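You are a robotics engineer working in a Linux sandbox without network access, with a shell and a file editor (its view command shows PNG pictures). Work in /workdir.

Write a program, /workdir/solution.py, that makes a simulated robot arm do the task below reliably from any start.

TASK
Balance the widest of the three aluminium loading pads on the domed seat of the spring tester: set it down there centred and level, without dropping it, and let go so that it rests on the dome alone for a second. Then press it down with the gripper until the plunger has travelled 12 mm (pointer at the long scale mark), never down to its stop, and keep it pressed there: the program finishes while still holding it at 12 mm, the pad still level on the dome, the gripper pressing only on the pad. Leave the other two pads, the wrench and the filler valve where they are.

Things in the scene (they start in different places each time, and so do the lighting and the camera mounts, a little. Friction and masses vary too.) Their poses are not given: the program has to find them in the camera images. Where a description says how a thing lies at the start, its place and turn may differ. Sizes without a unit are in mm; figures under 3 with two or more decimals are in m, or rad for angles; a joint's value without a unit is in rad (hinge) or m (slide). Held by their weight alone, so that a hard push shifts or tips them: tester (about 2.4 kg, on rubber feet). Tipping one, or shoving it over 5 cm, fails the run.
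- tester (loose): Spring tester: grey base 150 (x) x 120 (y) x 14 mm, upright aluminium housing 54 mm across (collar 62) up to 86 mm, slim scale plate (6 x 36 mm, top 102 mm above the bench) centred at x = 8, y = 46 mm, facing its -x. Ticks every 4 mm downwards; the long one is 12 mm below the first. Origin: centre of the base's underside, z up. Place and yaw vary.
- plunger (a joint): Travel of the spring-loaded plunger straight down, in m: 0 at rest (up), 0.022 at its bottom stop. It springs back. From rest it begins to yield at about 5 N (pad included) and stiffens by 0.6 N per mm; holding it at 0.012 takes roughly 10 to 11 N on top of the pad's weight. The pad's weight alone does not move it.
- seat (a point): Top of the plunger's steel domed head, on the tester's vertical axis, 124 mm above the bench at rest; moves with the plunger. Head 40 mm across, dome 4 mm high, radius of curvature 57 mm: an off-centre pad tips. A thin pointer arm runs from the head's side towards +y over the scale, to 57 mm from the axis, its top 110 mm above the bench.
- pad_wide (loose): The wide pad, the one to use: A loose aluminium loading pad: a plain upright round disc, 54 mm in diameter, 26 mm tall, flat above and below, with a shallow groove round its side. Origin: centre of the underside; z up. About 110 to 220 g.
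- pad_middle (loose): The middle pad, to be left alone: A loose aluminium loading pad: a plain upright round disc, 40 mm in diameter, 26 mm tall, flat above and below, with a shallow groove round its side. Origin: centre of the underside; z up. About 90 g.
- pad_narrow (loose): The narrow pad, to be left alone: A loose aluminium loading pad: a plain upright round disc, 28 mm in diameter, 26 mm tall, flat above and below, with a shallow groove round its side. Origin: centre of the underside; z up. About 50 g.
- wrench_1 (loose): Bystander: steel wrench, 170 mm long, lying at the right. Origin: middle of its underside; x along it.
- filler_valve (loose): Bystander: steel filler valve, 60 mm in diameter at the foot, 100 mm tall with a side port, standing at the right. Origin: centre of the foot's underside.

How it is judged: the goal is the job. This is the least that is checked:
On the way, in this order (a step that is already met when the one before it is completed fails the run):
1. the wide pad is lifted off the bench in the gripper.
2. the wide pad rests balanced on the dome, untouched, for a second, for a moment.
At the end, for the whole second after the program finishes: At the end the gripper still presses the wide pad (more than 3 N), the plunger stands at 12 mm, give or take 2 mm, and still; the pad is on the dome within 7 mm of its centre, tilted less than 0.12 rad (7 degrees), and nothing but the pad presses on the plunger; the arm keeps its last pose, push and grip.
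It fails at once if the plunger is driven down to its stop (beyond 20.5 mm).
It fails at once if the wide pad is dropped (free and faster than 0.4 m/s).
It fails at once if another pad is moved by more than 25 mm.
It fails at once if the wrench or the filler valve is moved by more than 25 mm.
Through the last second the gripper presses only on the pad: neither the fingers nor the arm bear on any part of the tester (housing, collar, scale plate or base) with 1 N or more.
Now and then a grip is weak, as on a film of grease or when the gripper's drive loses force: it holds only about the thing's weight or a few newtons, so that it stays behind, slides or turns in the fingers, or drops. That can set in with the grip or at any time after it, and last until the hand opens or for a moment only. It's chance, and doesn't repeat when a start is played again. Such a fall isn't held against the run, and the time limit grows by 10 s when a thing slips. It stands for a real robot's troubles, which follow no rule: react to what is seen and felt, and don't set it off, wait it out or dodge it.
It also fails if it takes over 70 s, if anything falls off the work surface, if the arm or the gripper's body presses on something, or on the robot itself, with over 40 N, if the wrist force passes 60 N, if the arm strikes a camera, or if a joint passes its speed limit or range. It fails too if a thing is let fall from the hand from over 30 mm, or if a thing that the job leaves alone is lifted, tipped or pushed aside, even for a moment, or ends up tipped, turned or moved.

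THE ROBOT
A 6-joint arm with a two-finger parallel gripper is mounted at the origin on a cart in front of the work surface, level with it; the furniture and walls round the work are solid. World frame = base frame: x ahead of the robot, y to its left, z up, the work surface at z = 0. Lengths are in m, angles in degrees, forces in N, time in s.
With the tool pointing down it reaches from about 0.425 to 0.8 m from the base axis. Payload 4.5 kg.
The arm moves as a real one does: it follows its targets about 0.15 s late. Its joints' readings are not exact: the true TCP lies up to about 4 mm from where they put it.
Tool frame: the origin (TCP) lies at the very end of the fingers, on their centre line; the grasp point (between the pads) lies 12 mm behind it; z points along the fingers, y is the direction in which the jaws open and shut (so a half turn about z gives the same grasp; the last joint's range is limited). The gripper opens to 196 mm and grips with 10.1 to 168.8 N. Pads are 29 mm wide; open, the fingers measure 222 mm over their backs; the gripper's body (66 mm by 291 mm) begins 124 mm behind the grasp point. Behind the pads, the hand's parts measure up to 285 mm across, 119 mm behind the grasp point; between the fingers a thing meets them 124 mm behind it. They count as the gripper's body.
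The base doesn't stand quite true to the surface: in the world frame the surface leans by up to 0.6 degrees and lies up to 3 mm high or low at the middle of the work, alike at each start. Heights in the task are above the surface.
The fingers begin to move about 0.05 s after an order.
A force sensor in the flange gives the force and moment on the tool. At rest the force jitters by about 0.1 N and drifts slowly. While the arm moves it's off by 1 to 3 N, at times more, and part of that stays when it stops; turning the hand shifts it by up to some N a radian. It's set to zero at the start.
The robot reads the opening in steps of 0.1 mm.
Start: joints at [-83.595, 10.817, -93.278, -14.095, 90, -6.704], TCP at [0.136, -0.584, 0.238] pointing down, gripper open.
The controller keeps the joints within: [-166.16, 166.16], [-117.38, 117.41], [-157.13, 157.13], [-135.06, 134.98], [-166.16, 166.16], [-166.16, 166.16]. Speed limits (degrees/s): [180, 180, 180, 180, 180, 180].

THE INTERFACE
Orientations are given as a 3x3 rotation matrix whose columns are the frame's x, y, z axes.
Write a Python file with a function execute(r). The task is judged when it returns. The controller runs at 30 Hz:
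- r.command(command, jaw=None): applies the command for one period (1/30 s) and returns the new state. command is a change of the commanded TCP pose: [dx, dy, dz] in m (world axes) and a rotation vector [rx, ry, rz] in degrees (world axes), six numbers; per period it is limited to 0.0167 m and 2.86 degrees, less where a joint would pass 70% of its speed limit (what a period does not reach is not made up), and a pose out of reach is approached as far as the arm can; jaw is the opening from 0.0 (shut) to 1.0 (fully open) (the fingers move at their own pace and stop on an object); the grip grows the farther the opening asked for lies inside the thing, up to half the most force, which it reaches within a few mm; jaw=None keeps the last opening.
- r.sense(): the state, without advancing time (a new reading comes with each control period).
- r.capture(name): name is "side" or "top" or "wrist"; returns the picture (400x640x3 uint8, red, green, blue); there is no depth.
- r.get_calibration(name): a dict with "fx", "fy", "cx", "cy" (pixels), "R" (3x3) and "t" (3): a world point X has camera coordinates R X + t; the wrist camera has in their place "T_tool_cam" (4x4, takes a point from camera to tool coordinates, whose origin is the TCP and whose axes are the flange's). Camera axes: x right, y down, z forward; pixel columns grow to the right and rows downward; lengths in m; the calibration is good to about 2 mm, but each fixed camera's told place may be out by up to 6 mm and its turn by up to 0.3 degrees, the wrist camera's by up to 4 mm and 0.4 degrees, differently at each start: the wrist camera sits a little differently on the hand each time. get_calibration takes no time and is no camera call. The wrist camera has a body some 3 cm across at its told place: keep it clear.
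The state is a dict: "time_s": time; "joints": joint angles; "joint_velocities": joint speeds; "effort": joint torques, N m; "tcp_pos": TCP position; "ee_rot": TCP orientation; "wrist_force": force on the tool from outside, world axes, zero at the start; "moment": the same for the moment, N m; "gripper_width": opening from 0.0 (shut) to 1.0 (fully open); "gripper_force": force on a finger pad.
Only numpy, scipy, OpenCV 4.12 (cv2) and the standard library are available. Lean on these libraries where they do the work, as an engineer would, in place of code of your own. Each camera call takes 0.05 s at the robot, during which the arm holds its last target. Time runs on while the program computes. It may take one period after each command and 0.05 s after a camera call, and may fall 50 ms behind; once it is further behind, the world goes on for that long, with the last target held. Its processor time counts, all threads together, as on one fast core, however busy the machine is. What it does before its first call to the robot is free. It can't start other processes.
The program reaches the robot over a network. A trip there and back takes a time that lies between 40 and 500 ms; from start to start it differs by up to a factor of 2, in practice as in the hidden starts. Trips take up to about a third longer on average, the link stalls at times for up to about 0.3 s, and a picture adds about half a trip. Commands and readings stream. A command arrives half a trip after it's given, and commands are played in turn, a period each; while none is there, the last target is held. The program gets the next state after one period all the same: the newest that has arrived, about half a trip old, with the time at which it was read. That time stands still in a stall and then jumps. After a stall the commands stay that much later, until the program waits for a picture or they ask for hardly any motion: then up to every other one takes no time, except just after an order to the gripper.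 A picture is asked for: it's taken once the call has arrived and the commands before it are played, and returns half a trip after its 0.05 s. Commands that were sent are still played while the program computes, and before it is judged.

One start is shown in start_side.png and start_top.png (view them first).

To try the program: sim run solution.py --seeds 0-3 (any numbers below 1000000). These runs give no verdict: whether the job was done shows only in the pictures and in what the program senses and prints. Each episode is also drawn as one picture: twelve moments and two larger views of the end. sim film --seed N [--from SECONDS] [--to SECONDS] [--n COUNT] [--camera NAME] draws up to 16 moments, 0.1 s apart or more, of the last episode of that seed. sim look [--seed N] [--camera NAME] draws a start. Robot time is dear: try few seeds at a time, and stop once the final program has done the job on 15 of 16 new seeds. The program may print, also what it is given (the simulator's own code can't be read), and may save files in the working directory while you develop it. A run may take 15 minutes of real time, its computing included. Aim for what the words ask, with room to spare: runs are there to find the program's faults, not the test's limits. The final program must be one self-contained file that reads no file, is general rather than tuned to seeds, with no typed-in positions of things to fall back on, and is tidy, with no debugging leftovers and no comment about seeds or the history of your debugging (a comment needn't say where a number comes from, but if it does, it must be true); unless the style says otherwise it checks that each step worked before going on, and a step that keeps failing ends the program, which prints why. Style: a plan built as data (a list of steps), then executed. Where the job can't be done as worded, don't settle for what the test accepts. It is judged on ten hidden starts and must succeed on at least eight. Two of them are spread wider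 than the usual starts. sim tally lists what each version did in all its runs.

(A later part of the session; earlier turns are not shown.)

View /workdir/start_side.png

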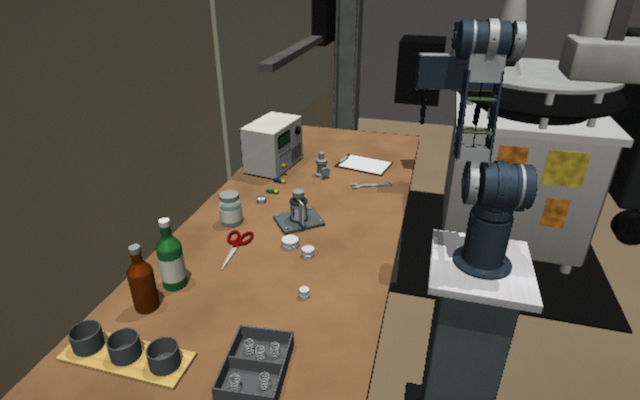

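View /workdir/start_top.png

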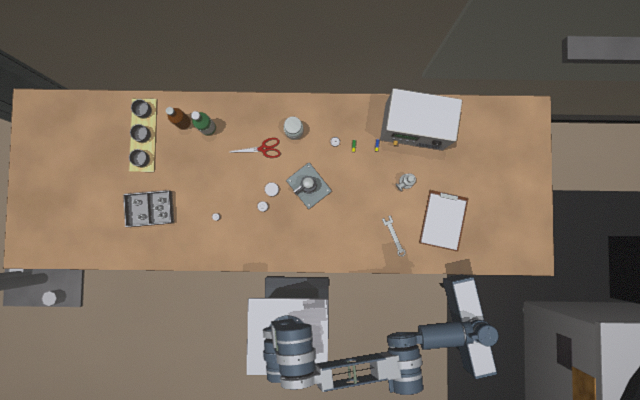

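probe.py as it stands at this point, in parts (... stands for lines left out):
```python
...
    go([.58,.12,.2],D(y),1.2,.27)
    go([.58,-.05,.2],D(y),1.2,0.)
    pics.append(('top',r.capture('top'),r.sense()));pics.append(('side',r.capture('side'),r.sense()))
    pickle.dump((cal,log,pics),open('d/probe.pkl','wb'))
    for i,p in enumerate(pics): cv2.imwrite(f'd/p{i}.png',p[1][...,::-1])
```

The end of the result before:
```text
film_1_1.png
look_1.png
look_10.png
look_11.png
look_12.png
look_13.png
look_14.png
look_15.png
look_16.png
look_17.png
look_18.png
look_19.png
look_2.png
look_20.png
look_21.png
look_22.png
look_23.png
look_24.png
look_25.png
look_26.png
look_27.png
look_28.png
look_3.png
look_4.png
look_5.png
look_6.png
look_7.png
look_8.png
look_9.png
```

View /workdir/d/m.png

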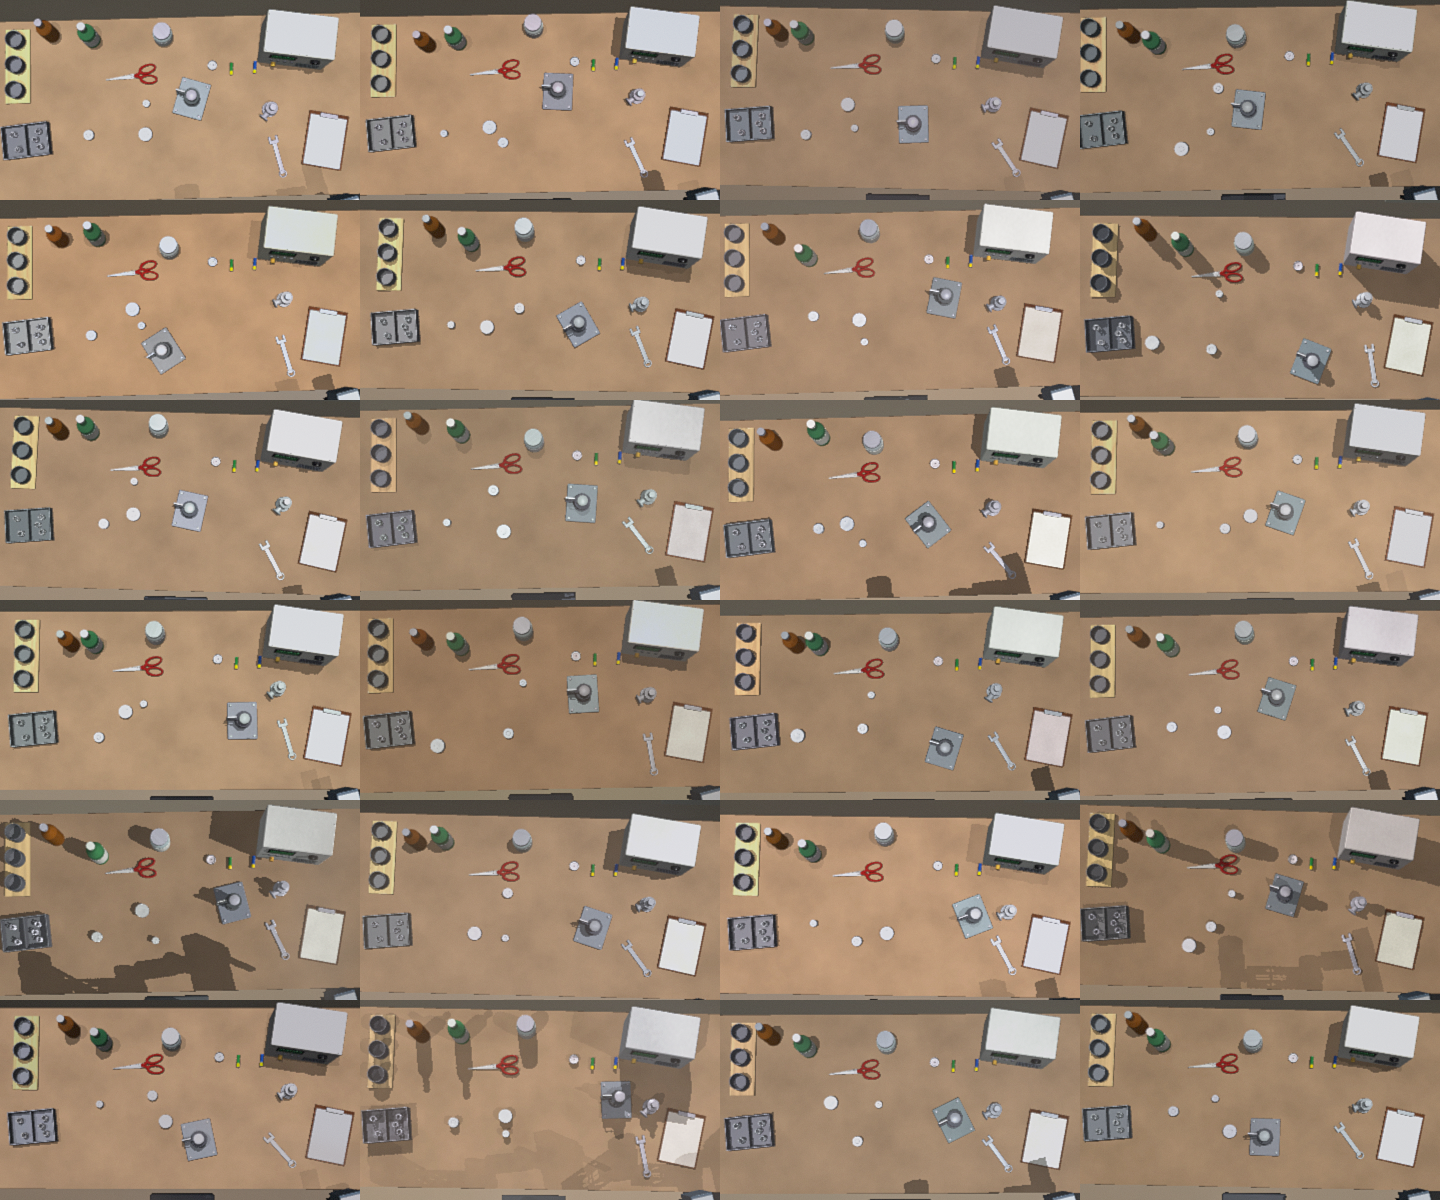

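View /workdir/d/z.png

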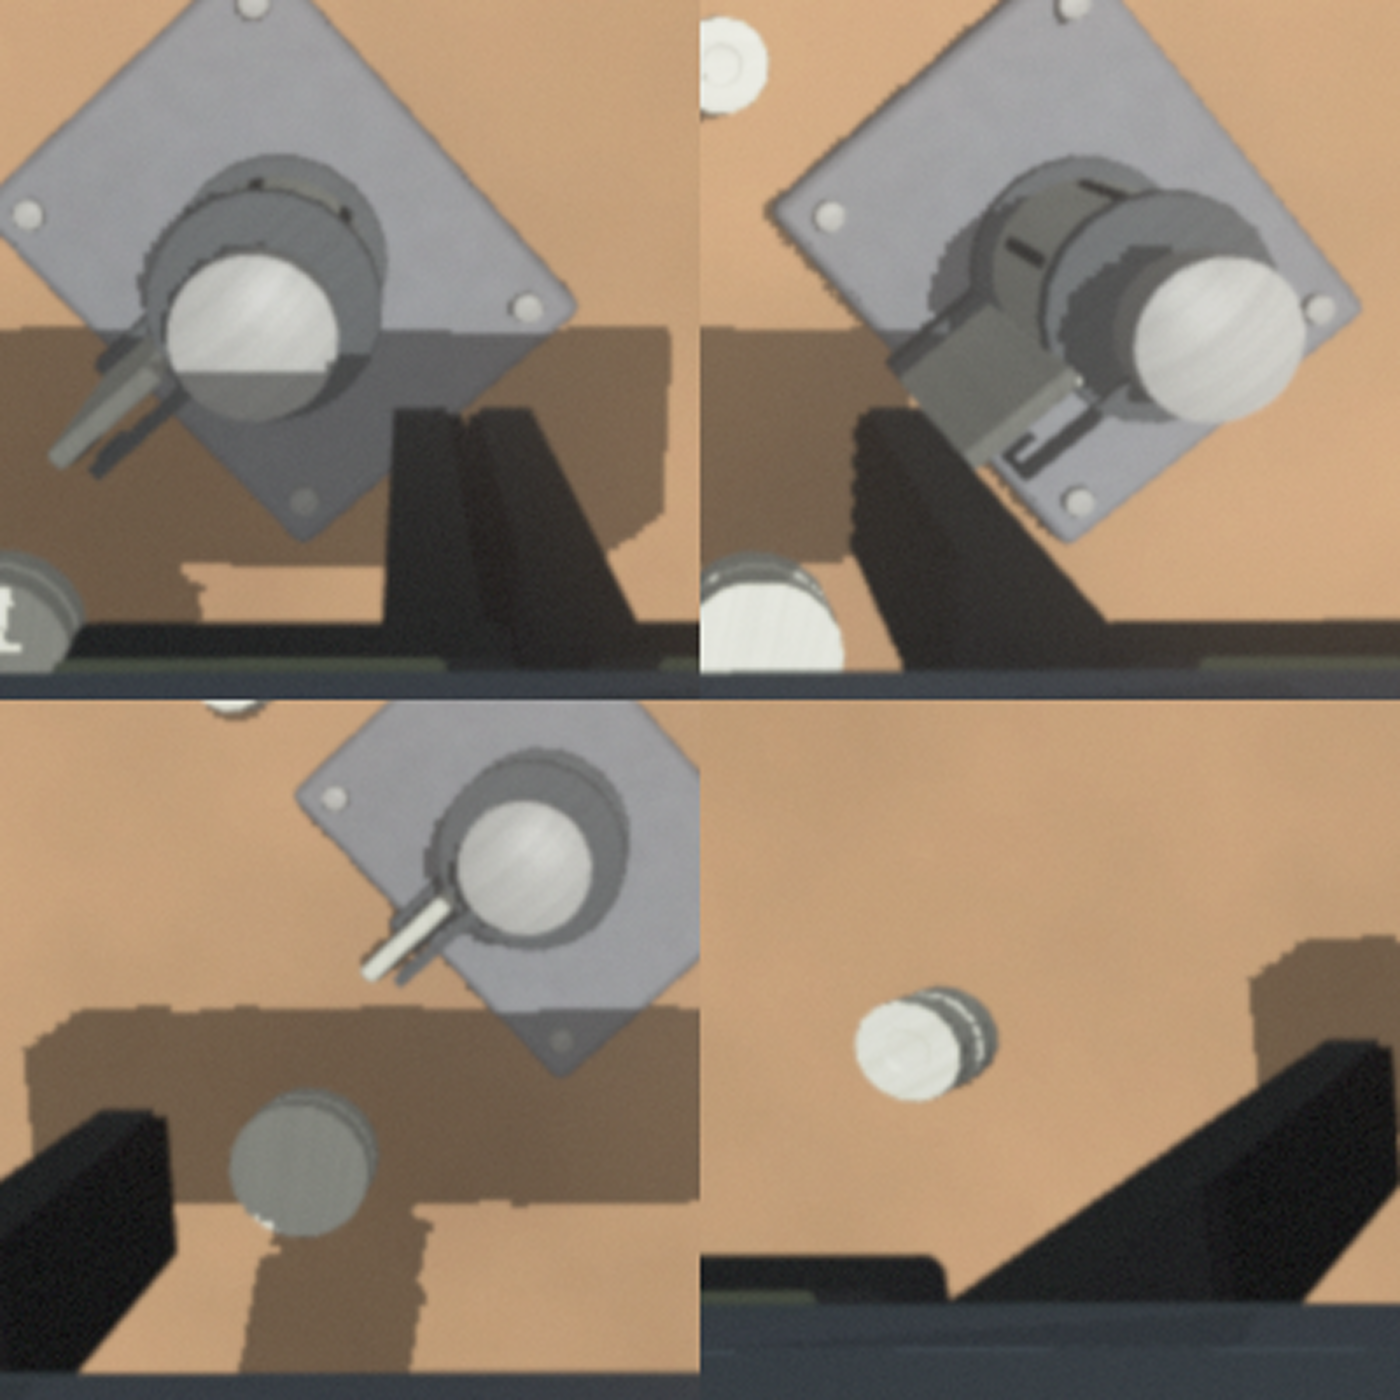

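```bash
cd /workdir; cat > vis.py <<'E'
"""Balance the wide loading pad on the spring tester's dome, then press it down 12 mm.

The top camera gives rough places. The wrist camera then measures the rim of the dome and
the rim of the pad, on the bench and in the hand; as one camera measures both, the errors of
its mounting and of the arm largely cancel. Heights of contact come from the force sensor.
The job is the list PLAN at the end of the file.
"""
from dataclasses import dataclass, field
from typing import Callable

import cv2
import numpy as np
from scipy import ndimage, optimize
from scipy.spatial.transform import Rotation

cv2.setNumThreads(1)

# The things and the robot (m, N, s).
PAD_RADIUS, PAD_HEIGHT = 0.027, 0.026
BASE_SIZE, BASE_HEIGHT = (0.150, 0.120), 0.014
HEAD_RADIUS, DOME_RISE, SEAT_HEIGHT = 0.020, 0.004, 0.124
TRAVEL, SPRING_RATE = 0.012, 600.0
RATE, FULL_OPENING, REACH = 30, 0.196, (0.425, 0.80)
FINGER_WIDTH, FINGER_THICKNESS, BODY_SIZE = 0.029, 0.013, (0.066, 0.291)
UP = np.array([0.0, 0.0, 1.0])


class StepFailed(Exception):
    """A step's check did not pass."""


# ---------------------------------------------------------------- seeing

class View:
    """A picture together with the pose of its camera (camera point = rot @ X + shift)."""

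    def __init__(self, picture, calibration, rot, shift, last_row=None):
        self.rot, self.shift = np.asarray(rot), np.asarray(shift)
        self.eye = -self.rot.T @ self.shift
        self.focal = np.array([calibration["fx"], calibration["fy"]])
        self.centre = np.array([calibration["cx"], calibration["cy"]])
        self.limit = np.array([picture.shape[1] - 1, last_row or picture.shape[0] - 1])
        red, blue = picture[..., 0].astype(np.float32), picture[..., 2].astype(np.float32)
        self.metal = 2 * blue - red  # high on bare metal, low on the bench in light or shade
        self.warmth = (red - blue) / (red + blue + 1)

    def project(self, points):
        local = points @ self.rot.T + self.shift
        return local[..., :2] / local[..., 2:] * self.focal + self.centre

    def sees(self, pixels, margin=0):
        return np.all((pixels >= margin) & (pixels <= self.limit - margin), axis=-1)

    def rectify(self, channel, grid):
        """The channel at the grid's world points; NaN where the camera does not see them."""
        pixels = self.project(grid).astype(np.float32)
        values = cv2.remap(channel, pixels, None, cv2.INTER_LINEAR)
        return np.where(self.sees(pixels), values, np.nan)

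    def clutter(self, grid):
        """1 where a grid point does not have the bench's colour, 0 where it has, else NaN."""
        warmth = self.rectify(cv2.blur(self.warmth, (2, 2), anchor=(0, 0)) * 0 + self.warmth, grid)
        ratio = warmth / np.nanmedian(warmth)
        return np.where(np.isnan(ratio), np.nan, (ratio < 0.5) | (ratio > 1.8)).astype(np.float32)


def level_grid(centre, half_x, half_y, step):
    """World points of a level grid round centre; rows go along x, columns along y."""
    nx, ny = round(half_x / step), round(half_y / step)
    x, y = np.mgrid[-nx:nx + 1, -ny:ny + 1] * step
    return np.dstack([x, y, 0 * x]) + centre


def peaks(score, grid, spacing, least):
    """Local maxima of score as (score, world point), best first."""
    found = (score == ndimage.maximum_filter(score, spacing)) & (score > least)
    return sorted(zip(score[found], grid[found]), key=lambda peak: -peak[0])


def disc_score(view, grid, radius):
    """How much of a circle round each grid point is the edge of a bright disc (up to 1)."""
    step = grid[1, 0, 0] - grid[0, 0, 0]
    plane = cv2.GaussianBlur(view.rectify(view.metal, grid), (3, 3), 0)
    slopes = np.nan_to_num(np.gradient(plane))
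    slopes /= np.hypot(*slopes) + 2500 * step
    offsets = level_grid(0, radius + 2 * step, radius + 2 * step, step)[..., :2]
    distance = np.linalg.norm(offsets, axis=-1)
    ring = np.clip(1 - abs(distance - radius) / step, 0, 1)
    inward = -offsets * (ring / ring.sum() / np.maximum(distance, step))[..., None]
    return sum(cv2.filter2D(slopes[i], -1, inward[..., i], borderType=cv2.BORDER_CONSTANT)
               for i in range(2))


@dataclass
class Rim:
    """A measured circular edge; support is the share of it that was found in the pictures."""
    centre: np.ndarray
    radius: float
    support: float = 0.0
    axis: np.ndarray = field(default_factory=UP.copy)

    def points(self, count=72, grow=0.0):
        angle = np.linspace(0, 2 * np.pi, count, endpoint=False)
        first = np.cross([0, 1, 0], self.axis)
        first /= np.linalg.norm(first)
        spokes = np.outer(np.cos(angle), first) + np.outer(np.sin(angle), np.cross(self.axis, first))
        return self.centre + (self.radius + grow) * spokes


def find_edges(view, rim, reach):
    """Bright-to-dark edges within reach pixels of the rim: pixels, normals, which are real."""
    pixels = view.project(rim.points())
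    tangent = np.roll(pixels, -1, 0) - np.roll(pixels, 1, 0)
    normal = tangent[:, ::-1] * [1, -1] / np.linalg.norm(tangent, axis=1, keepdims=True)
    normal *= np.sign(np.sum(normal * (pixels - pixels.mean(0))))
    along = np.arange(-reach - 2, reach + 2.01, 0.25)
    probes = (pixels[:, None] + normal[:, None] * along[:, None]).astype(np.float32)
    profile = cv2.remap(view.metal, probes, None, cv2.INTER_CUBIC)
    fall = -4 * ndimage.gaussian_filter1d(profile, 2.5, axis=1, order=1)[:, 8:-8]
    best = fall.argmax(1)
    real = (fall.max(1) > 3) & (best > 0) & (best < fall.shape[1] - 1) & view.sees(pixels, 3)
    return pixels + normal * along[8:-8][best, None], normal, real


def fit_rim(views, start, free, reaches=(4, 2.5, 1.5)):
    """Fit a circle to the edges in the views. free: which of x, y, z, r(adius), t(ilt) vary."""
    chosen = np.array([name in free for name in "xyzrtt"])

    def rim_of(values):
        change = np.zeros(6)
        change[chosen] = values * 1e-3
        axis = start.axis + np.append(change[4:] / start.radius, 0)
        return Rim(start.centre + change[:3], start.radius + change[3],
                   axis=axis / np.linalg.norm(axis))

    def misfit(values, edges):
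        points = rim_of(values).points()
        return np.concatenate([np.sum((view.project(points) - pixels) * normal, axis=1)[real]
                               for view, (pixels, normal, real) in zip(views, edges)])

    values = np.zeros(chosen.sum())
    for reach in reaches:
        edges = [find_edges(view, rim_of(values), reach) for view in views]
        if min(real.mean() for _, _, real in edges) < 0.25:
            return Rim(start.centre, start.radius)
        values = optimize.least_squares(misfit, values, args=(edges,), loss="cauchy",
                                        f_scale=0.12 * reach + 0.1, max_nfev=15, xtol=1e-3).x
    rim = rim_of(values)
    rim.support = np.sum(abs(misfit(values, edges)) < 0.6) / sum(len(e[0]) for e in edges)
    return rim


def find_rim(view, near, radius, within):
    """The best level rim of this radius close to near, at near's height."""
    half = within + radius + 0.005
    grid = level_grid(near, half, half, 0.001)
    score = disc_score(view, grid, radius)
    score[np.linalg.norm(grid - near, axis=-1) > within] = -1
    return Rim(grid[np.unravel_index(score.argmax(), score.shape)], radius)


def work_area(height, step):
    """A level grid over all that lies ahead of the robot and within its reach."""
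    return level_grid(np.array([np.mean(REACH), 0, height]), 0.28, REACH[1], step)


def reachable(point):
    return REACH[0] - 0.04 < np.hypot(point[0], point[1]) < REACH[1] + 0.01


def tester_candidates(view):
    """Likely centres of the plunger head's rim, best first: a bright disc over a grey slab."""
    step = 0.004
    grid = work_area(BASE_HEIGHT, step)
    clutter = np.nan_to_num(view.clutter(grid))
    offsets = level_grid(0, 0.12, 0.12, step)
    score = np.zeros(clutter.shape)
    for yaw in range(0, 180, 10):
        local = offsets @ Rotation.from_euler("z", yaw, degrees=True).as_matrix()
        outside = np.max(abs(local[..., :2]) - np.array(BASE_SIZE) / 2, axis=-1)
        slab, border = outside < 0, (outside > 0) & (outside < 0.016)
        score = np.maximum(score, cv2.filter2D(clutter, -1, slab / slab.sum() - border / border.sum()))
    ranked = []
    for slab_score, point in peaks(score, grid, 25, 0.4):
        if reachable(point):
            head = np.append(point[:2], SEAT_HEIGHT - DOME_RISE)
            rim = fit_rim([view], find_rim(view, head, HEAD_RADIUS, 0.015), "xy", (1.5,))
            ranked.append((slab_score + 0.3 * rim.support, rim.centre))
    print([(round(a,2),b.round(3)) for a,b in ranked])
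    return [centre for _, centre in sorted(ranked, key=lambda item: -item[0])]


def pad_candidates(view):
    """Likely centres of the wide pad's top, best first: plain bright discs of its size."""
    grid = work_area(PAD_HEIGHT, 0.002)
    ranked = []
    for _, point in peaks(disc_score(view, grid, PAD_RADIUS), grid, 15, 0.4)[:10]:
        if not reachable(point):
            continue
        rim = fit_rim([view], Rim(point, PAD_RADIUS), "xyr", (2.5, 1.5))
        face = view.rectify(view.metal, level_grid(rim.centre, 0.014, 0.014, 0.002))
        mottling = np.std(face) / max(np.mean(face), 1)
        if rim.support > 0.5 and abs(rim.radius - PAD_RADIUS) < 0.004:
            ranked.append((rim.support - mottling - 100 * abs(rim.radius - PAD_RADIUS), rim.centre))
        print('   ',round(_,2),rim.centre.round(3),round(rim.radius*1e3,1),round(rim.support,2),round(mottling,2))
    return [centre for _, centre in sorted(ranked, key=lambda item: -item[0])]
E
sed -i 's/cv2.blur(self.warmth, (2, 2), anchor=(0, 0)) \* 0 + self.warmth/self.warmth/' vis.py
cat > t1.py <<'E'
from vis import *
import pickle,time
cal,log,pics=pickle.load(open('d/probe.pkl','rb'))
out=[]
for i in [1,2,3]+list(range(5,29)):
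    im=cv2.imread(f'pics/look_{i}.png');c=cal['top']
    v=View(im[...,::-1],c,c['R'],c['t']);t=time.time();print(i)
    T=tester_candidates(v);P=pad_candidates(v);print('  t',round(time.time()-t,2))
    for L,col in((T,(0,0,255)),(P,(255,0,0))):
        for k,p in enumerate(L): cv2.circle(im,tuple(v.project(p).round().astype(int)),12,col,2 if k==0 else 1)
    out.append(im[80:280,120:480])
out.append(out[0])
cv2.imwrite('d/m.png',np.vstack([np.hstack(out[i:i+4]) for i in range(0,28,4)]))
def wv(k):
    _,im,s=pics[k];T=np.eye(4);T[:3,:3]=s['ee_rot'];T[:3,3]=s['tcp_pos'];T=np.linalg.inv(T@cal['wrist']['T_tool_cam'])
    return View(im,cal['wrist'],T[:3,:3],T[:3,3],290)
c=cal['top'];h=tester_candidates(View(pics[0][1],c,c['R'],c['t']))[0]
for ks in([2,3],[4,5],[2,5],[2,3,4,5]):
    V=[wv(k) for k in ks];print(ks,fit_rim(V,find_rim(V[0],h,.02,.025),'xyzr'))
E
python3 t1.py
```

View /workdir/d/m.png

```text
1
[(np.float64(1.23), array([0.585, 0.005, 0.12 ])), (np.float64(0.72), array([ 0.418, -0.585,  0.12 ])), (np.float64(0.81), array([0.504, 0.614, 0.12 ])), (np.float64(0.81), array([0.504, 0.614, 0.12 ])), (np.float64(0.75), array([0.503, 0.53 , 0.12 ])), (np.float64(0.75), array([0.503, 0.53 , 0.12 ])), (np.float64(0.77), array([ 0.519, -0.599,  0.12 ]))]
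    0.89 [0.458 0.101 0.026] 27.3 1.0 0.01
    0.66 [ 0.612 -0.431  0.026] 24.3 0.81 0.23
    0.52 [ 0.525 -0.003  0.026] 26.3 0.46 0.01
    0.49 [ 0.572 -0.051  0.026] 27.6 0.49 0.01
    0.46 [0.599 0.066 0.026] 24.2 0.53 0.02
    0.45 [0.453 0.595 0.026] 26.3 0.53 0.13
    0.44 [ 0.397 -0.544  0.026] 27.9 0.36 0.01
    0.43 [0.647 0.012 0.026] 24.0 0.46 0.03
  t 0.88
2
[(np.float64(1.21), array([ 0.602, -0.207,  0.12 ])), (np.float64(0.72), array([ 0.419, -0.609,  0.12 ])), (np.float64(0.82), array([0.482, 0.575, 0.12 ])), (np.float64(0.82), array([0.482, 0.575, 0.12 ])), (np.float64(0.78), array([0.472, 0.53 , 0.12 ])), (np.float64(0.78), array([0.472, 0.528, 0.12 ])), (np.float64(0.75), array([ 0.515, -0.614,  0.12 ]))]
    0.9 [0.577 0.103 0.026] 27.1 1.0 0.02
    0.66 [ 0.582 -0.461  0.026] 29.9 0.78 0.18
    0.56 [ 0.545 -0.224  0.026] 26.6 0.51 0.02
    0.51 [0.444 0.489 0.026] 29.5 0.5 0.25
    0.49 [ 0.564 -0.161  0.026] 26.6 0.47 0.02
    0.49 [0.445 0.511 0.026] 26.5 0.53 0.26
    0.49 [ 0.605 -0.21   0.026] 26.4 0.57 0.19
    0.47 [0.513 0.496 0.026] 29.4 0.56 0.2
  t 0.96
3
[(np.float64(1.19), array([ 0.573, -0.171,  0.12 ])), (np.float64(0.71), array([ 0.422, -0.613,  0.12 ])), (np.float64(0.76), array([0.485, 0.57 , 0.12 ])), (np.float64(0.8), array([0.493, 0.587, 0.12 ])), (np.float64(0.77), array([0.48 , 0.506, 0.12 ])), (np.float64(0.76), array([0.482, 0.507, 0.12 ])), (np.float64(0.68), array([ 0.509, -0.62 ,  0.12 ]))]
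    0.9 [0.564 0.355 0.026] 27.1 1.0 0.02
    0.62 [ 0.639 -0.485  0.026] 23.7 0.88 0.17
    0.5 [ 0.536 -0.216  0.026] 27.0 0.44 0.01
    0.49 [ 0.518 -0.154  0.026] 27.5 0.43 0.01
    0.48 [0.448 0.593 0.026] 27.0 0.56 0.1
    0.47 [0.528 0.49  0.026] 26.5 0.42 0.21
    0.46 [0.532 0.516 0.026] 26.6 0.5 0.13
    0.46 [ 0.608 -0.126  0.026] 25.8 0.42 0.02
  t 0.93
5
[(np.float64(1.2), array([ 0.606, -0.085,  0.12 ])), (np.float64(0.76), array([0.448, 0.553, 0.12 ])), (np.float64(0.76), array([0.45 , 0.551, 0.12 ])), (np.float64(0.77), array([0.446, 0.6  , 0.12 ])), (np.float64(0.76), array([ 0.485, -0.611,  0.12 ])), (np.float64(0.5), array([ 0.393, -0.607,  0.12 ]))]
    0.9 [0.466 0.101 0.026] 27.2 1.0 0.01
    0.65 [ 0.56  -0.401  0.026] 23.8 0.88 0.16
    0.55 [ 0.609 -0.084  0.026] 27.4 0.65 0.21
    0.55 [0.414 0.529 0.026] 26.5 0.71 0.13
    0.51 [ 0.547 -0.102  0.026] 26.0 0.39 0.02
    0.51 [ 0.64  -0.132  0.026] 25.3 0.49 0.03
    0.49 [ 0.567 -0.04   0.026] 27.5 0.46 0.01
  t 0.83
6
[(np.float64(1.26), array([ 0.635, -0.11 ,  0.12 ])), (np.float64(0.69), array([ 0.498, -0.613,  0.12 ])), (np.float64(0.76), array([0.472, 0.536, 0.12 ])), (np.float64(0.76), array([0.473, 0.537, 0.12 ])), (np.float64(0.73), array([0.481, 0.535, 0.12 ])), (np.float64(0.79), array([0.471, 0.575, 0.12 ])), (np.float64(0.8), array([0.471, 0.574, 0.12 ])), (np.float64(0.81), array([0.487, 0.575, 0.12 ])), (np.float64(0.64), array([ 0.406, -0.599,  0.12 ]))]
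    0.91 [0.494 0.163 0.026] 26.9 1.0 0.01
    0.66 [ 0.607 -0.423  0.026] 30.8 0.78 0.23
    0.52 [ 0.639 -0.109  0.026] 26.8 0.61 0.21
    0.51 [ 0.583 -0.138  0.026] 27.3 0.46 0.02
    0.49 [ 0.587 -0.074  0.026] 26.6 0.43 0.03
    0.48 [0.511 0.522 0.026] 26.1 0.53 0.11
    0.46 [0.445 0.491 0.026] 27.4 0.51 0.13
  t 0.96
7
[(np.float64(1.25), array([ 0.503, -0.089,  0.12 ])), (np.float64(0.82), array([0.519, 0.598, 0.12 ])), (np.float64(0.82), array([0.519, 0.598, 0.12 ])), (np.float64(0.82), array([0.535, 0.599, 0.12 ])), (np.float64(0.81), array([0.509, 0.544, 0.12 ])), (np.float64(0.81), array([0.509, 0.545, 0.12 ])), (np.float64(0.78), array([0.513, 0.544, 0.12 ])), (np.float64(0.67), array([ 0.49 , -0.612,  0.12 ])), (np.float64(0.58), array([ 0.391, -0.583,  0.12 ]))]
    0.88 [0.585 0.169 0.026] 26.8 1.0 0.01
    0.63 [ 0.573 -0.406  0.026] 29.8 0.79 0.17
    0.57 [ 0.455 -0.057  0.026] 27.8 0.43 0.07
    0.5 [ 0.549 -0.123  0.026] 26.0 0.51 0.03
    0.5 [ 0.551 -0.055  0.026] 24.9 0.51 0.02
    0.5 [ 0.453 -0.125  0.026] 23.8 0.43 0.01
    0.46 [ 0.509 -0.088  0.026] 20.6 1.0 0.04
    0.44 [0.479 0.495 0.026] 25.6 0.36 0.14
  t 1.02
8
[(np.float64(1.2), array([0.563, 0.007, 0.12 ])), (np.float64(0.71), array([ 0.402, -0.584,  0.12 ])), (np.float64(0.78), array([0.487, 0.618, 0.12 ])), (np.float64(0.78), array([0.487, 0.618, 0.12 ])), (np.float64(0.7), array([0.49 , 0.551, 0.12 ])), (np.float64(0.77), array([0.5  , 0.568, 0.12 ])), (np.float64(0.75), array([ 0.516, -0.596,  0.12 ]))]
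    0.89 [0.411 0.274 0.026] 27.3 1.0 0.02
    0.65 [ 0.635 -0.46   0.026] 23.8 0.92 0.22
    0.51 [ 0.605 -0.032  0.026] 26.6 0.5 0.03
    0.51 [0.518 0.047 0.026] 26.5 0.44 0.02
    0.5 [0.529 0.558 0.026] 25.7 0.62 0.11
    0.5 [ 0.509 -0.02   0.026] 26.2 0.47 0.03
    0.49 [0.565 0.01  0.026] 26.9 0.69 0.16
    0.47 [0.617 0.037 0.026] 24.6 0.53 0.02
  t 0.86
9
[(np.float64(1.08), array([0.402, 0.031, 0.12 ])), (np.float64(0.75), array([0.463, 0.547, 0.12 ])), (np.float64(0.77), array([0.469, 0.523, 0.12 ])), (np.float64(0.82), array([0.473, 0.607, 0.12 ])), (np.float64(0.82), array([0.473, 0.607, 0.12 ])), (np.float64(0.68), array([ 0.496, -0.623,  0.12 ])), (np.float64(0.65), array([ 0.404, -0.595,  0.12 ]))]
    0.91 [0.566 0.151 0.026] 27.3 1.0 0.01
    0.65 [ 0.6   -0.46   0.026] 23.4 0.88 0.18
    0.59 [0.403 0.038 0.026] 20.3 1.0 0.06
    0.53 [0.458 0.027 0.026] 25.9 0.47 0.02
    0.48 [0.424 0.088 0.026] 23.5 0.49 0.08
    0.47 [0.504 0.53  0.026] 23.7 0.58 0.13
  t 0.68
10
[(np.float64(1.25), array([ 0.502, -0.187,  0.12 ])), (np.float64(0.8), array([0.495, 0.519, 0.12 ])), (np.float64(0.79), array([0.494, 0.517, 0.12 ])), (np.float64(0.82), array([0.521, 0.514, 0.12 ])), (np.float64(0.79), array([0.492, 0.558, 0.12 ])), (np.float64(0.81), array([0.513, 0.577, 0.12 ])), (np.float64(0.81), array([0.519, 0.577, 0.12 ])), (np.float64(0.68), array([ 0.491, -0.63 ,  0.12 ])), (np.float64(0.55), array([ 0.384, -0.607,  0.12 ]))]
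    0.9 [0.496 0.173 0.026] 26.9 1.0 0.01
    0.64 [ 0.579 -0.445  0.026] 23.8 0.81 0.21
    0.55 [ 0.473 -0.24   0.026] 25.0 0.47 0.01
    0.51 [ 0.441 -0.181  0.026] 26.0 0.5 0.12
    0.51 [0.468 0.474 0.026] 26.8 0.54 0.18
    0.5 [ 0.525 -0.135  0.026] 25.8 0.46 0.02
    0.47 [ 0.56  -0.194  0.026] 24.4 0.47 0.04
    0.47 [0.53  0.475 0.026] 24.5 0.5 0.2
  t 0.91
11
[(np.float64(1.23), array([ 0.606, -0.215,  0.12 ])), (np.float64(0.79), array([ 0.422, -0.592,  0.12 ])), (np.float64(0.79), array([0.483, 0.613, 0.12 ])), (np.float64(0.79), array([0.483, 0.613, 0.12 ])), (np.float64(0.75), array([0.489, 0.532, 0.12 ])), (np.float64(0.75), array([0.489, 0.532, 0.12 ])), (np.float64(0.75), array([ 0.511, -0.584,  0.12 ]))]
    0.91 [0.522 0.124 0.026] 27.4 1.0 0.01
    0.66 [ 0.578 -0.425  0.026] 30.0 0.75 0.22
    0.53 [ 0.564 -0.172  0.026] 27.1 0.49 0.02
    0.49 [ 0.551 -0.235  0.026] 26.8 0.43 0.03
    0.46 [0.517 0.516 0.026] 25.7 0.53 0.14
    0.45 [ 0.611 -0.215  0.026] 27.2 0.61 0.21
    0.42 [ 0.391 -0.527  0.026] 27.5 0.44 0.01
  t 0.83
12
[(np.float64(0.8), array([0.476, 0.584, 0.12 ])), (np.float64(0.8), array([0.476, 0.583, 0.12 ])), (np.float64(0.79), array([0.493, 0.526, 0.12 ])), (np.float64(0.8), array([0.495, 0.527, 0.12 ])), (np.float64(0.74), array([ 0.465, -0.626,  0.12 ])), (np.float64(0.95), array([ 0.357, -0.234,  0.12 ]))]
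    0.89 [0.438 0.389 0.026] 27.6 1.0 0.01
    0.59 [ 0.589 -0.448  0.026] 30.0 0.71 0.2
    0.52 [0.433 0.581 0.026] 26.9 0.54 0.18
    0.52 [ 0.386 -0.285  0.026] 25.2 0.46 0.04
    0.51 [0.44  0.496 0.026] 28.6 0.47 0.2
    0.5 [ 0.411 -0.22   0.026] 27.3 0.57 0.03
    0.45 [0.494 0.521 0.026] 27.6 0.49 0.19
  t 1.0
13
[(np.float64(1.2), array([ 0.557, -0.077,  0.12 ])), (np.float64(0.76), array([0.503, 0.582, 0.12 ])), (np.float64(0.81), array([0.515, 0.582, 0.12 ])), (np.float64(0.8), array([0.515, 0.582, 0.12 ])), (np.float64(0.82), array([0.525, 0.585, 0.12 ])), (np.float64(0.81), array([0.505, 0.546, 0.12 ])), (np.float64(0.8), array([0.505, 0.546, 0.12 ])), (np.float64(0.75), array([0.51 , 0.545, 0.12 ])), (np.float64(0.67), array([ 0.479, -0.601,  0.12 ])), (np.float64(0.49), array([ 0.38 , -0.577,  0.12 ]))]
    0.9 [0.546 0.147 0.026] 27.0 1.0 0.01
    0.62 [ 0.574 -0.446  0.026] 29.7 0.67 0.21
    0.53 [ 0.516 -0.033  0.026] 25.8 0.46 0.02
    0.51 [ 0.559 -0.074  0.026] 25.6 0.57 0.16
    0.51 [ 0.594 -0.121  0.026] 25.0 0.47 0.02
    0.5 [ 0.502 -0.096  0.026] 26.9 0.43 0.01
    0.49 [0.543 0.528 0.026] 25.5 0.5 0.05
    0.47 [ 0.612 -0.053  0.026] 23.3 0.44 0.02
  t 0.99
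14
[(np.float64(1.19), array([ 0.583, -0.202,  0.12 ])), (np.float64(0.71), array([ 0.419, -0.616,  0.12 ])), (np.float64(0.82), array([0.505, 0.592, 0.12 ])), (np.float64(0.81), array([0.508, 0.593, 0.12 ])), (np.float64(0.77), array([0.492, 0.533, 0.12 ])), (np.float64(0.76), array([0.495, 0.531, 0.12 ]))]
    0.91 [0.477 0.107 0.026] 27.5 1.0 0.02
    0.69 [ 0.609 -0.476  0.026] 24.2 0.88 0.19
    0.51 [ 0.538 -0.165  0.026] 26.8 0.49 0.04
    0.49 [ 0.532 -0.23   0.026] 28.1 0.47 0.05
    0.48 [ 0.593 -0.207  0.026] 20.4 1.0 0.06
    0.47 [ 0.636 -0.172  0.026] 24.3 0.47 0.05
    0.47 [0.462 0.511 0.026] 25.9 0.58 0.11
    0.45 [ 0.629 -0.241  0.026] 24.3 0.49 0.03
  t 0.93
15
[(np.float64(1.2), array([ 0.503, -0.147,  0.12 ])), (np.float64(0.81), array([0.453, 0.583, 0.12 ])), (np.float64(0.8), array([0.466, 0.515, 0.12 ])), (np.float64(0.7), array([ 0.49 , -0.624,  0.12 ])), (np.float64(0.55), array([ 0.389, -0.601,  0.12 ]))]
    0.9 [0.508 0.173 0.026] 27.6 1.0 0.01
    0.61 [ 0.567 -0.412  0.026] 23.9 0.82 0.22
    0.49 [ 0.48  -0.202  0.026] 27.5 0.44 0.01
    0.47 [ 0.441 -0.149  0.026] 26.3 0.39 0.02
    0.46 [0.435 0.523 0.026] 26.7 0.53 0.08
    0.45 [0.496 0.5   0.026] 25.7 0.53 0.16
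    0.45 [ 0.52  -0.085  0.026] 22.2 0.53 0.08
  t 0.89
16
[(np.float64(1.24), array([ 0.549, -0.137,  0.12 ])), (np.float64(0.81), array([0.483, 0.541, 0.12 ])), (np.float64(0.79), array([0.484, 0.541, 0.12 ])), (np.float64(0.8), array([0.494, 0.594, 0.12 ])), (np.float64(0.8), array([0.494, 0.594, 0.12 ])), (np.float64(0.68), array([ 0.497, -0.631,  0.12 ])), (np.float64(0.61), array([ 0.403, -0.612,  0.12 ]))]
    0.89 [0.536 0.    0.026] 27.1 1.0 0.01
    0.7 [ 0.567 -0.447  0.026] 24.2 0.88 0.2
    0.51 [ 0.58  -0.188  0.026] 24.8 0.42 0.03
    0.5 [ 0.49  -0.151  0.026] 27.4 0.46 0.02
    0.5 [ 0.512 -0.088  0.026] 25.2 0.44 0.03
    0.47 [ 0.606 -0.122  0.026] 23.8 0.5 0.03
    0.45 [ 0.55  -0.135  0.026] 26.3 0.53 0.17
    0.42 [0.446 0.577 0.026] 27.3 0.58 0.12
  t 1.0
17
[(np.float64(1.3), array([ 0.514, -0.283,  0.12 ])), (np.float64(0.76), array([0.483, 0.568, 0.12 ])), (np.float64(0.8), array([0.51 , 0.586, 0.12 ])), (np.float64(0.79), array([0.491, 0.53 , 0.12 ])), (np.float64(0.77), array([0.498, 0.526, 0.12 ])), (np.float64(0.68), array([ 0.501, -0.621,  0.12 ])), (np.float64(0.66), array([ 0.402, -0.598,  0.12 ]))]
    0.9 [0.556 0.178 0.026] 27.0 1.0 0.01
    0.67 [ 0.643 -0.434  0.026] 23.8 0.83 0.22
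    0.55 [ 0.466 -0.25   0.026] 26.7 0.5 0.09
    0.54 [ 0.465 -0.314  0.026] 26.5 0.42 0.03
    0.51 [0.528 0.512 0.026] 24.9 0.68 0.11
    0.49 [0.465 0.482 0.026] 26.4 0.46 0.17
    0.47 [ 0.563 -0.318  0.026] 23.8 0.5 0.04
    0.45 [0.529 0.484 0.026] 26.1 0.54 0.16
  t 0.79
18
[(np.float64(1.26), array([ 0.62 , -0.209,  0.12 ])), (np.float64(0.71), array([ 0.429, -0.62 ,  0.12 ])), (np.float64(0.78), array([0.488, 0.543, 0.12 ])), (np.float64(0.78), array([0.488, 0.543, 0.12 ])), (np.float64(0.78), array([0.496, 0.583, 0.12 ])), (np.float64(0.79), array([0.496, 0.583, 0.12 ])), (np.float64(0.76), array([ 0.515, -0.626,  0.12 ]))]
    0.88 [0.425 0.368 0.026] 27.6 1.0 0.02
    0.61 [ 0.616 -0.476  0.026] 24.0 0.92 0.22
    0.58 [ 0.569 -0.175  0.026] 25.5 0.47 0.02
    0.51 [0.523 0.528 0.026] 25.1 0.57 0.11
    0.49 [ 0.57  -0.247  0.026] 24.2 0.49 0.02
    0.46 [ 0.664 -0.174  0.026] 29.2 0.38 0.03
    0.45 [ 0.673 -0.242  0.026] 23.2 0.49 0.02
    0.44 [0.526 0.501 0.026] 25.9 0.56 0.17
  t 0.81
19
[(np.float64(1.1), array([ 0.407, -0.209,  0.12 ])), (np.float64(0.82), array([0.496, 0.581, 0.12 ])), (np.float64(0.83), array([0.497, 0.581, 0.12 ])), (np.float64(0.82), array([0.499, 0.581, 0.12 ])), (np.float64(0.75), array([0.479, 0.519, 0.12 ])), (np.float64(0.75), array([0.496, 0.517, 0.12 ])), (np.float64(0.73), array([0.496, 0.517, 0.12 ])), (np.float64(0.74), array([ 0.496, -0.622,  0.12 ])), (np.float64(0.61), array([ 0.414, -0.619,  0.12 ]))]
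    0.9 [0.465 0.368 0.026] 27.0 1.0 0.01
    0.62 [ 0.626 -0.411  0.026] 30.3 0.68 0.13
    0.61 [ 0.461 -0.19   0.026] 24.8 0.6 0.03
    0.5 [ 0.441 -0.258  0.026] 23.6 0.49 0.05
    0.47 [ 0.37  -0.162  0.026] 26.5 0.42 0.02
    0.46 [0.522 0.481 0.026] 25.4 0.61 0.2
    0.45 [0.529 0.503 0.026] 27.0 0.51 0.13
  t 0.87
20
[(np.float64(1.2), array([ 0.607, -0.105,  0.12 ])), (np.float64(0.79), array([0.472, 0.542, 0.12 ])), (np.float64(0.79), array([0.474, 0.542, 0.12 ])), (np.float64(0.74), array([0.474, 0.583, 0.12 ])), (np.float64(0.77), array([0.477, 0.579, 0.12 ])), (np.float64(0.77), array([0.477, 0.579, 0.12 ])), (np.float64(0.68), array([ 0.505, -0.624,  0.12 ])), (np.float64(0.65), array([ 0.394, -0.603,  0.12 ]))]
    0.9 [0.474 0.105 0.026] 27.0 1.0 0.01
    0.63 [ 0.564 -0.428  0.026] 24.1 0.88 0.21
    0.51 [ 0.568 -0.059  0.026] 26.5 0.49 0.02
    0.5 [ 0.638 -0.153  0.026] 24.5 0.42 0.02
    0.5 [ 0.609 -0.104  0.026] 26.6 0.67 0.2
    0.5 [ 0.549 -0.12   0.026] 27.7 0.43 0.01
    0.45 [0.433 0.576 0.026] 25.8 0.53 0.11
  t 0.85
21
[(np.float64(1.23), array([ 0.584, -0.247,  0.12 ])), (np.float64(0.8), array([0.459, 0.61 , 0.12 ])), (np.float64(0.78), array([0.469, 0.61 , 0.12 ])), (np.float64(0.82), array([0.47 , 0.524, 0.12 ])), (np.float64(0.84), array([0.49 , 0.526, 0.12 ])), (np.float64(0.7), array([ 0.418, -0.593,  0.12 ])), (np.float64(0.68), array([ 0.506, -0.601,  0.12 ]))]
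    0.87 [0.559 0.112 0.026] 27.6 1.0 0.02
    0.5 [ 0.643 -0.448  0.026] 23.7 0.81 0.23
    0.48 [ 0.545 -0.285  0.026] 28.9 0.4 0.02
    0.47 [0.466 0.534 0.026] 26.0 0.53 0.29
    0.46 [ 0.529 -0.223  0.026] 27.2 0.46 0.03
    0.46 [0.458 0.291 0.026] 21.1 1.0 0.05
    0.46 [0.517 0.623 0.026] 25.8 0.68 0.25
    0.44 [0.496 0.527 0.026] 24.7 0.39 0.26
  t 0.89
22
[(np.float64(1.27), array([ 0.486, -0.246,  0.12 ])), (np.float64(0.78), array([0.489, 0.587, 0.12 ])), (np.float64(0.78), array([0.489, 0.587, 0.12 ])), (np.float64(0.78), array([0.489, 0.587, 0.12 ])), (np.float64(0.8), array([0.487, 0.553, 0.12 ])), (np.float64(0.8), array([0.487, 0.553, 0.12 ])), (np.float64(0.79), array([0.493, 0.552, 0.12 ])), (np.float64(0.79), array([0.493, 0.552, 0.12 ])), (np.float64(0.68), array([ 0.464, -0.597,  0.12 ]))]
    0.89 [0.472 0.222 0.026] 26.8 1.0 0.01
    0.6 [ 0.578 -0.471  0.026] 24.1 0.83 0.26
    0.47 [ 0.429 -0.26   0.026] 26.5 0.43 0.01
    0.46 [ 0.54  -0.229  0.026] 25.6 0.47 0.01
    0.45 [ 0.451 -0.199  0.026] 26.6 0.43 0.17
    0.44 [ 0.519 -0.294  0.026] 23.6 0.44 0.04
    0.42 [0.454 0.508 0.026] 27.3 0.43 0.1
  t 0.89
23
[(np.float64(1.27), array([ 0.53 , -0.324,  0.12 ])), (np.float64(0.75), array([0.482, 0.578, 0.12 ])), (np.float64(0.79), array([0.488, 0.572, 0.12 ])), (np.float64(0.81), array([0.488, 0.572, 0.12 ])), (np.float64(0.81), array([0.479, 0.533, 0.12 ])), (np.float64(0.81), array([0.479, 0.533, 0.12 ])), (np.float64(0.75), array([0.486, 0.532, 0.12 ])), (np.float64(0.71), array([ 0.47 , -0.612,  0.12 ]))]
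    0.91 [0.468 0.016 0.026] 27.0 1.0 0.01
    0.66 [ 0.543 -0.464  0.026] 29.5 0.74 0.18
    0.55 [ 0.561 -0.276  0.026] 26.4 0.57 0.05
    0.54 [ 0.495 -0.371  0.026] 25.9 0.51 0.02
    0.53 [ 0.475 -0.31   0.026] 27.8 0.47 0.02
    0.52 [0.444 0.507 0.026] 25.6 0.54 0.12
    0.49 [0.439 0.591 0.026] 26.4 0.5 0.11
    0.49 [ 0.588 -0.341  0.026] 23.7 0.44 0.03
  t 1.05
24
[(np.float64(1.24), array([ 0.618, -0.138,  0.12 ])), (np.float64(0.79), array([0.497, 0.614, 0.12 ])), (np.float64(0.77), array([0.516, 0.604, 0.12 ])), (np.float64(0.8), array([0.536, 0.616, 0.12 ])), (np.float64(0.86), array([0.505, 0.544, 0.12 ])), (np.float64(0.83), array([0.512, 0.549, 0.12 ])), (np.float64(0.79), array([0.528, 0.553, 0.12 ])), (np.float64(0.65), array([ 0.483, -0.606,  0.12 ])), (np.float64(0.56), array([ 0.397, -0.587,  0.12 ]))]
    0.89 [0.424 0.244 0.026] 27.2 1.0 0.01
    0.67 [ 0.575 -0.425  0.026] 29.7 0.75 0.11
    0.53 [ 0.559 -0.152  0.026] 25.5 0.51 0.04
    0.51 [ 0.652 -0.185  0.026] 23.8 0.6 0.05
    0.46 [ 0.581 -0.09   0.026] 27.4 0.43 0.04
    0.43 [0.477 0.597 0.026] 26.2 0.43 0.21
    0.42 [ 0.371 -0.525  0.026] 29.7 0.38 0.01
    0.41 [0.562 0.518 0.026] 26.7 0.49 0.2
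  t 0.89
25
[(np.float64(1.25), array([ 0.441, -0.109,  0.12 ])), (np.float64(0.77), array([0.492, 0.573, 0.12 ])), (np.float64(0.77), array([0.498, 0.53 , 0.12 ])), (np.float64(0.8), array([0.505, 0.57 , 0.12 ])), (np.float64(0.75), array([0.504, 0.529, 0.12 ])), (np.float64(0.66), array([ 0.413, -0.626,  0.12 ]))]
    0.88 [0.515 0.02  0.026] 26.9 1.0 0.01
    0.68 [ 0.632 -0.479  0.026] 23.9 0.89 0.23
    0.55 [ 0.481 -0.071  0.026] 28.0 0.56 0.01
    0.52 [ 0.398 -0.153  0.026] 24.9 0.47 0.01
    0.5 [ 0.495 -0.134  0.026] 26.1 0.43 0.02
    0.5 [ 0.383 -0.082  0.026] 21.9 0.46 0.03
    0.42 [ 0.53  -0.592  0.026] 23.8 0.39 0.01
  t 0.87
26
[(np.float64(1.25), array([ 0.596, -0.342,  0.12 ])), (np.float64(0.8), array([0.505, 0.61 , 0.12 ])), (np.float64(0.8), array([0.505, 0.61 , 0.12 ])), (np.float64(0.8), array([0.514, 0.546, 0.12 ])), (np.float64(0.8), array([0.514, 0.546, 0.12 ])), (np.float64(0.8), array([0.514, 0.546, 0.12 ])), (np.float64(0.73), array([ 0.483, -0.609,  0.12 ])), (np.float64(0.58), array([ 0.396, -0.58 ,  0.12 ]))]
    0.9 [0.537 0.1   0.026] 27.3 1.0 0.01
    0.65 [ 0.57  -0.485  0.026] 23.4 0.88 0.2
    0.49 [0.468 0.592 0.026] 26.3 0.58 0.24
    0.46 [ 0.637 -0.307  0.026] 29.4 0.56 0.08
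    0.46 [0.495 0.531 0.026] 29.0 0.44 0.19
    0.45 [ 0.546 -0.371  0.026] 26.6 0.43 0.16
    0.45 [ 0.545 -0.307  0.026] 27.3 0.47 0.02
    0.45 [0.472 0.505 0.026] 26.1 0.44 0.23
    0.43 [0.472 0.531 0.026] 26.8 0.54 0.11
  t 0.99
27
[(np.float64(1.19), array([ 0.517, -0.248,  0.12 ])), (np.float64(0.79), array([0.481, 0.543, 0.12 ])), (np.float64(0.79), array([0.481, 0.542, 0.12 ])), (np.float64(0.77), array([0.48 , 0.585, 0.12 ])), (np.float64(0.77), array([0.48 , 0.585, 0.12 ])), (np.float64(0.68), array([ 0.468, -0.62 ,  0.12 ])), (np.float64(0.54), array([ 0.384, -0.591,  0.12 ]))]
    0.9 [0.593 0.236 0.026] 27.1 1.0 0.01
    0.66 [ 0.55  -0.409  0.026] 30.4 0.81 0.15
    0.58 [ 0.545 -0.197  0.026] 26.3 0.49 0.03
    0.5 [ 0.458 -0.238  0.026] 26.5 0.42 0.02
    0.47 [ 0.366 -0.538  0.026] 24.2 0.38 0.01
    0.47 [ 0.523 -0.255  0.026] 20.1 1.0 0.1
    0.44 [0.525 0.523 0.026] 26.8 0.47 0.11
    0.43 [0.456 0.521 0.026] 25.1 0.47 0.1
  t 0.89
28
[(np.float64(1.25), array([ 0.453, -0.056,  0.12 ])), (np.float64(0.79), array([0.505, 0.592, 0.12 ])), (np.float64(0.8), array([0.525, 0.607, 0.12 ])), (np.float64(0.8), array([0.525, 0.607, 0.12 ])), (np.float64(0.84), array([0.54 , 0.608, 0.12 ])), (np.float64(0.8), array([0.513, 0.554, 0.12 ])), (np.float64(0.8), array([0.513, 0.554, 0.12 ])), (np.float64(0.75), array([0.519, 0.552, 0.12 ])), (np.float64(0.67), array([ 0.498, -0.589,  0.12 ])), (np.float64(0.62), array([ 0.396, -0.588,  0.12 ]))]
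    0.89 [0.477 0.083 0.026] 26.8 1.0 0.02
    0.64 [ 0.573 -0.458  0.026] 23.8 0.9 0.23
    0.51 [0.484 0.506 0.026] 27.0 0.53 0.12
    0.51 [ 0.501 -0.024  0.026] 25.9 0.54 0.03
    0.5 [ 0.498 -0.09   0.026] 26.2 0.49 0.03
    0.48 [ 0.402 -0.085  0.026] 26.1 0.4 0.03
    0.47 [ 0.407 -0.02   0.026] 26.6 0.39 0.09
    0.43 [0.481 0.531 0.026] 25.2 0.54 0.07
  t 1.01
[(np.float64(1.23), array([0.585, 0.005, 0.12 ])), (np.float64(0.72), array([ 0.408, -0.598,  0.12 ])), (np.float64(0.82), array([0.504, 0.614, 0.12 ])), (np.float64(0.82), array([0.504, 0.614, 0.12 ])), (np.float64(0.7), array([0.507, 0.531, 0.12 ])), (np.float64(0.7), array([0.507, 0.531, 0.12 ])), (np.float64(0.76), array([ 0.519, -0.607,  0.12 ]))]
[2, 3] Rim(centre=array([ 0.58717253, -0.00194103,  0.12814924]), radius=np.float64(0.020028645528372625), support=np.float64(0.8680555555555556), axis=array([0., 0., 1.]))
[4, 5] Rim(centre=array([ 0.58759564, -0.00180847,  0.12838931]), radius=np.float64(0.02002734728194796), support=np.float64(0.9166666666666666), axis=array([0., 0., 1.]))
[2, 5] Rim(centre=array([ 0.58701916, -0.00158725,  0.12494379]), radius=np.float64(0.020195548569082133), support=np.float64(0.9722222222222222), axis=array([0., 0., 1.]))
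[2, 3, 4, 5] Rim(centre=array([ 0.58735982, -0.00189389,  0.12805417]), radius=np.float64(0.02003203574491764), support=np.float64(0.8784722222222222), axis=array([0., 0., 1.]))
```

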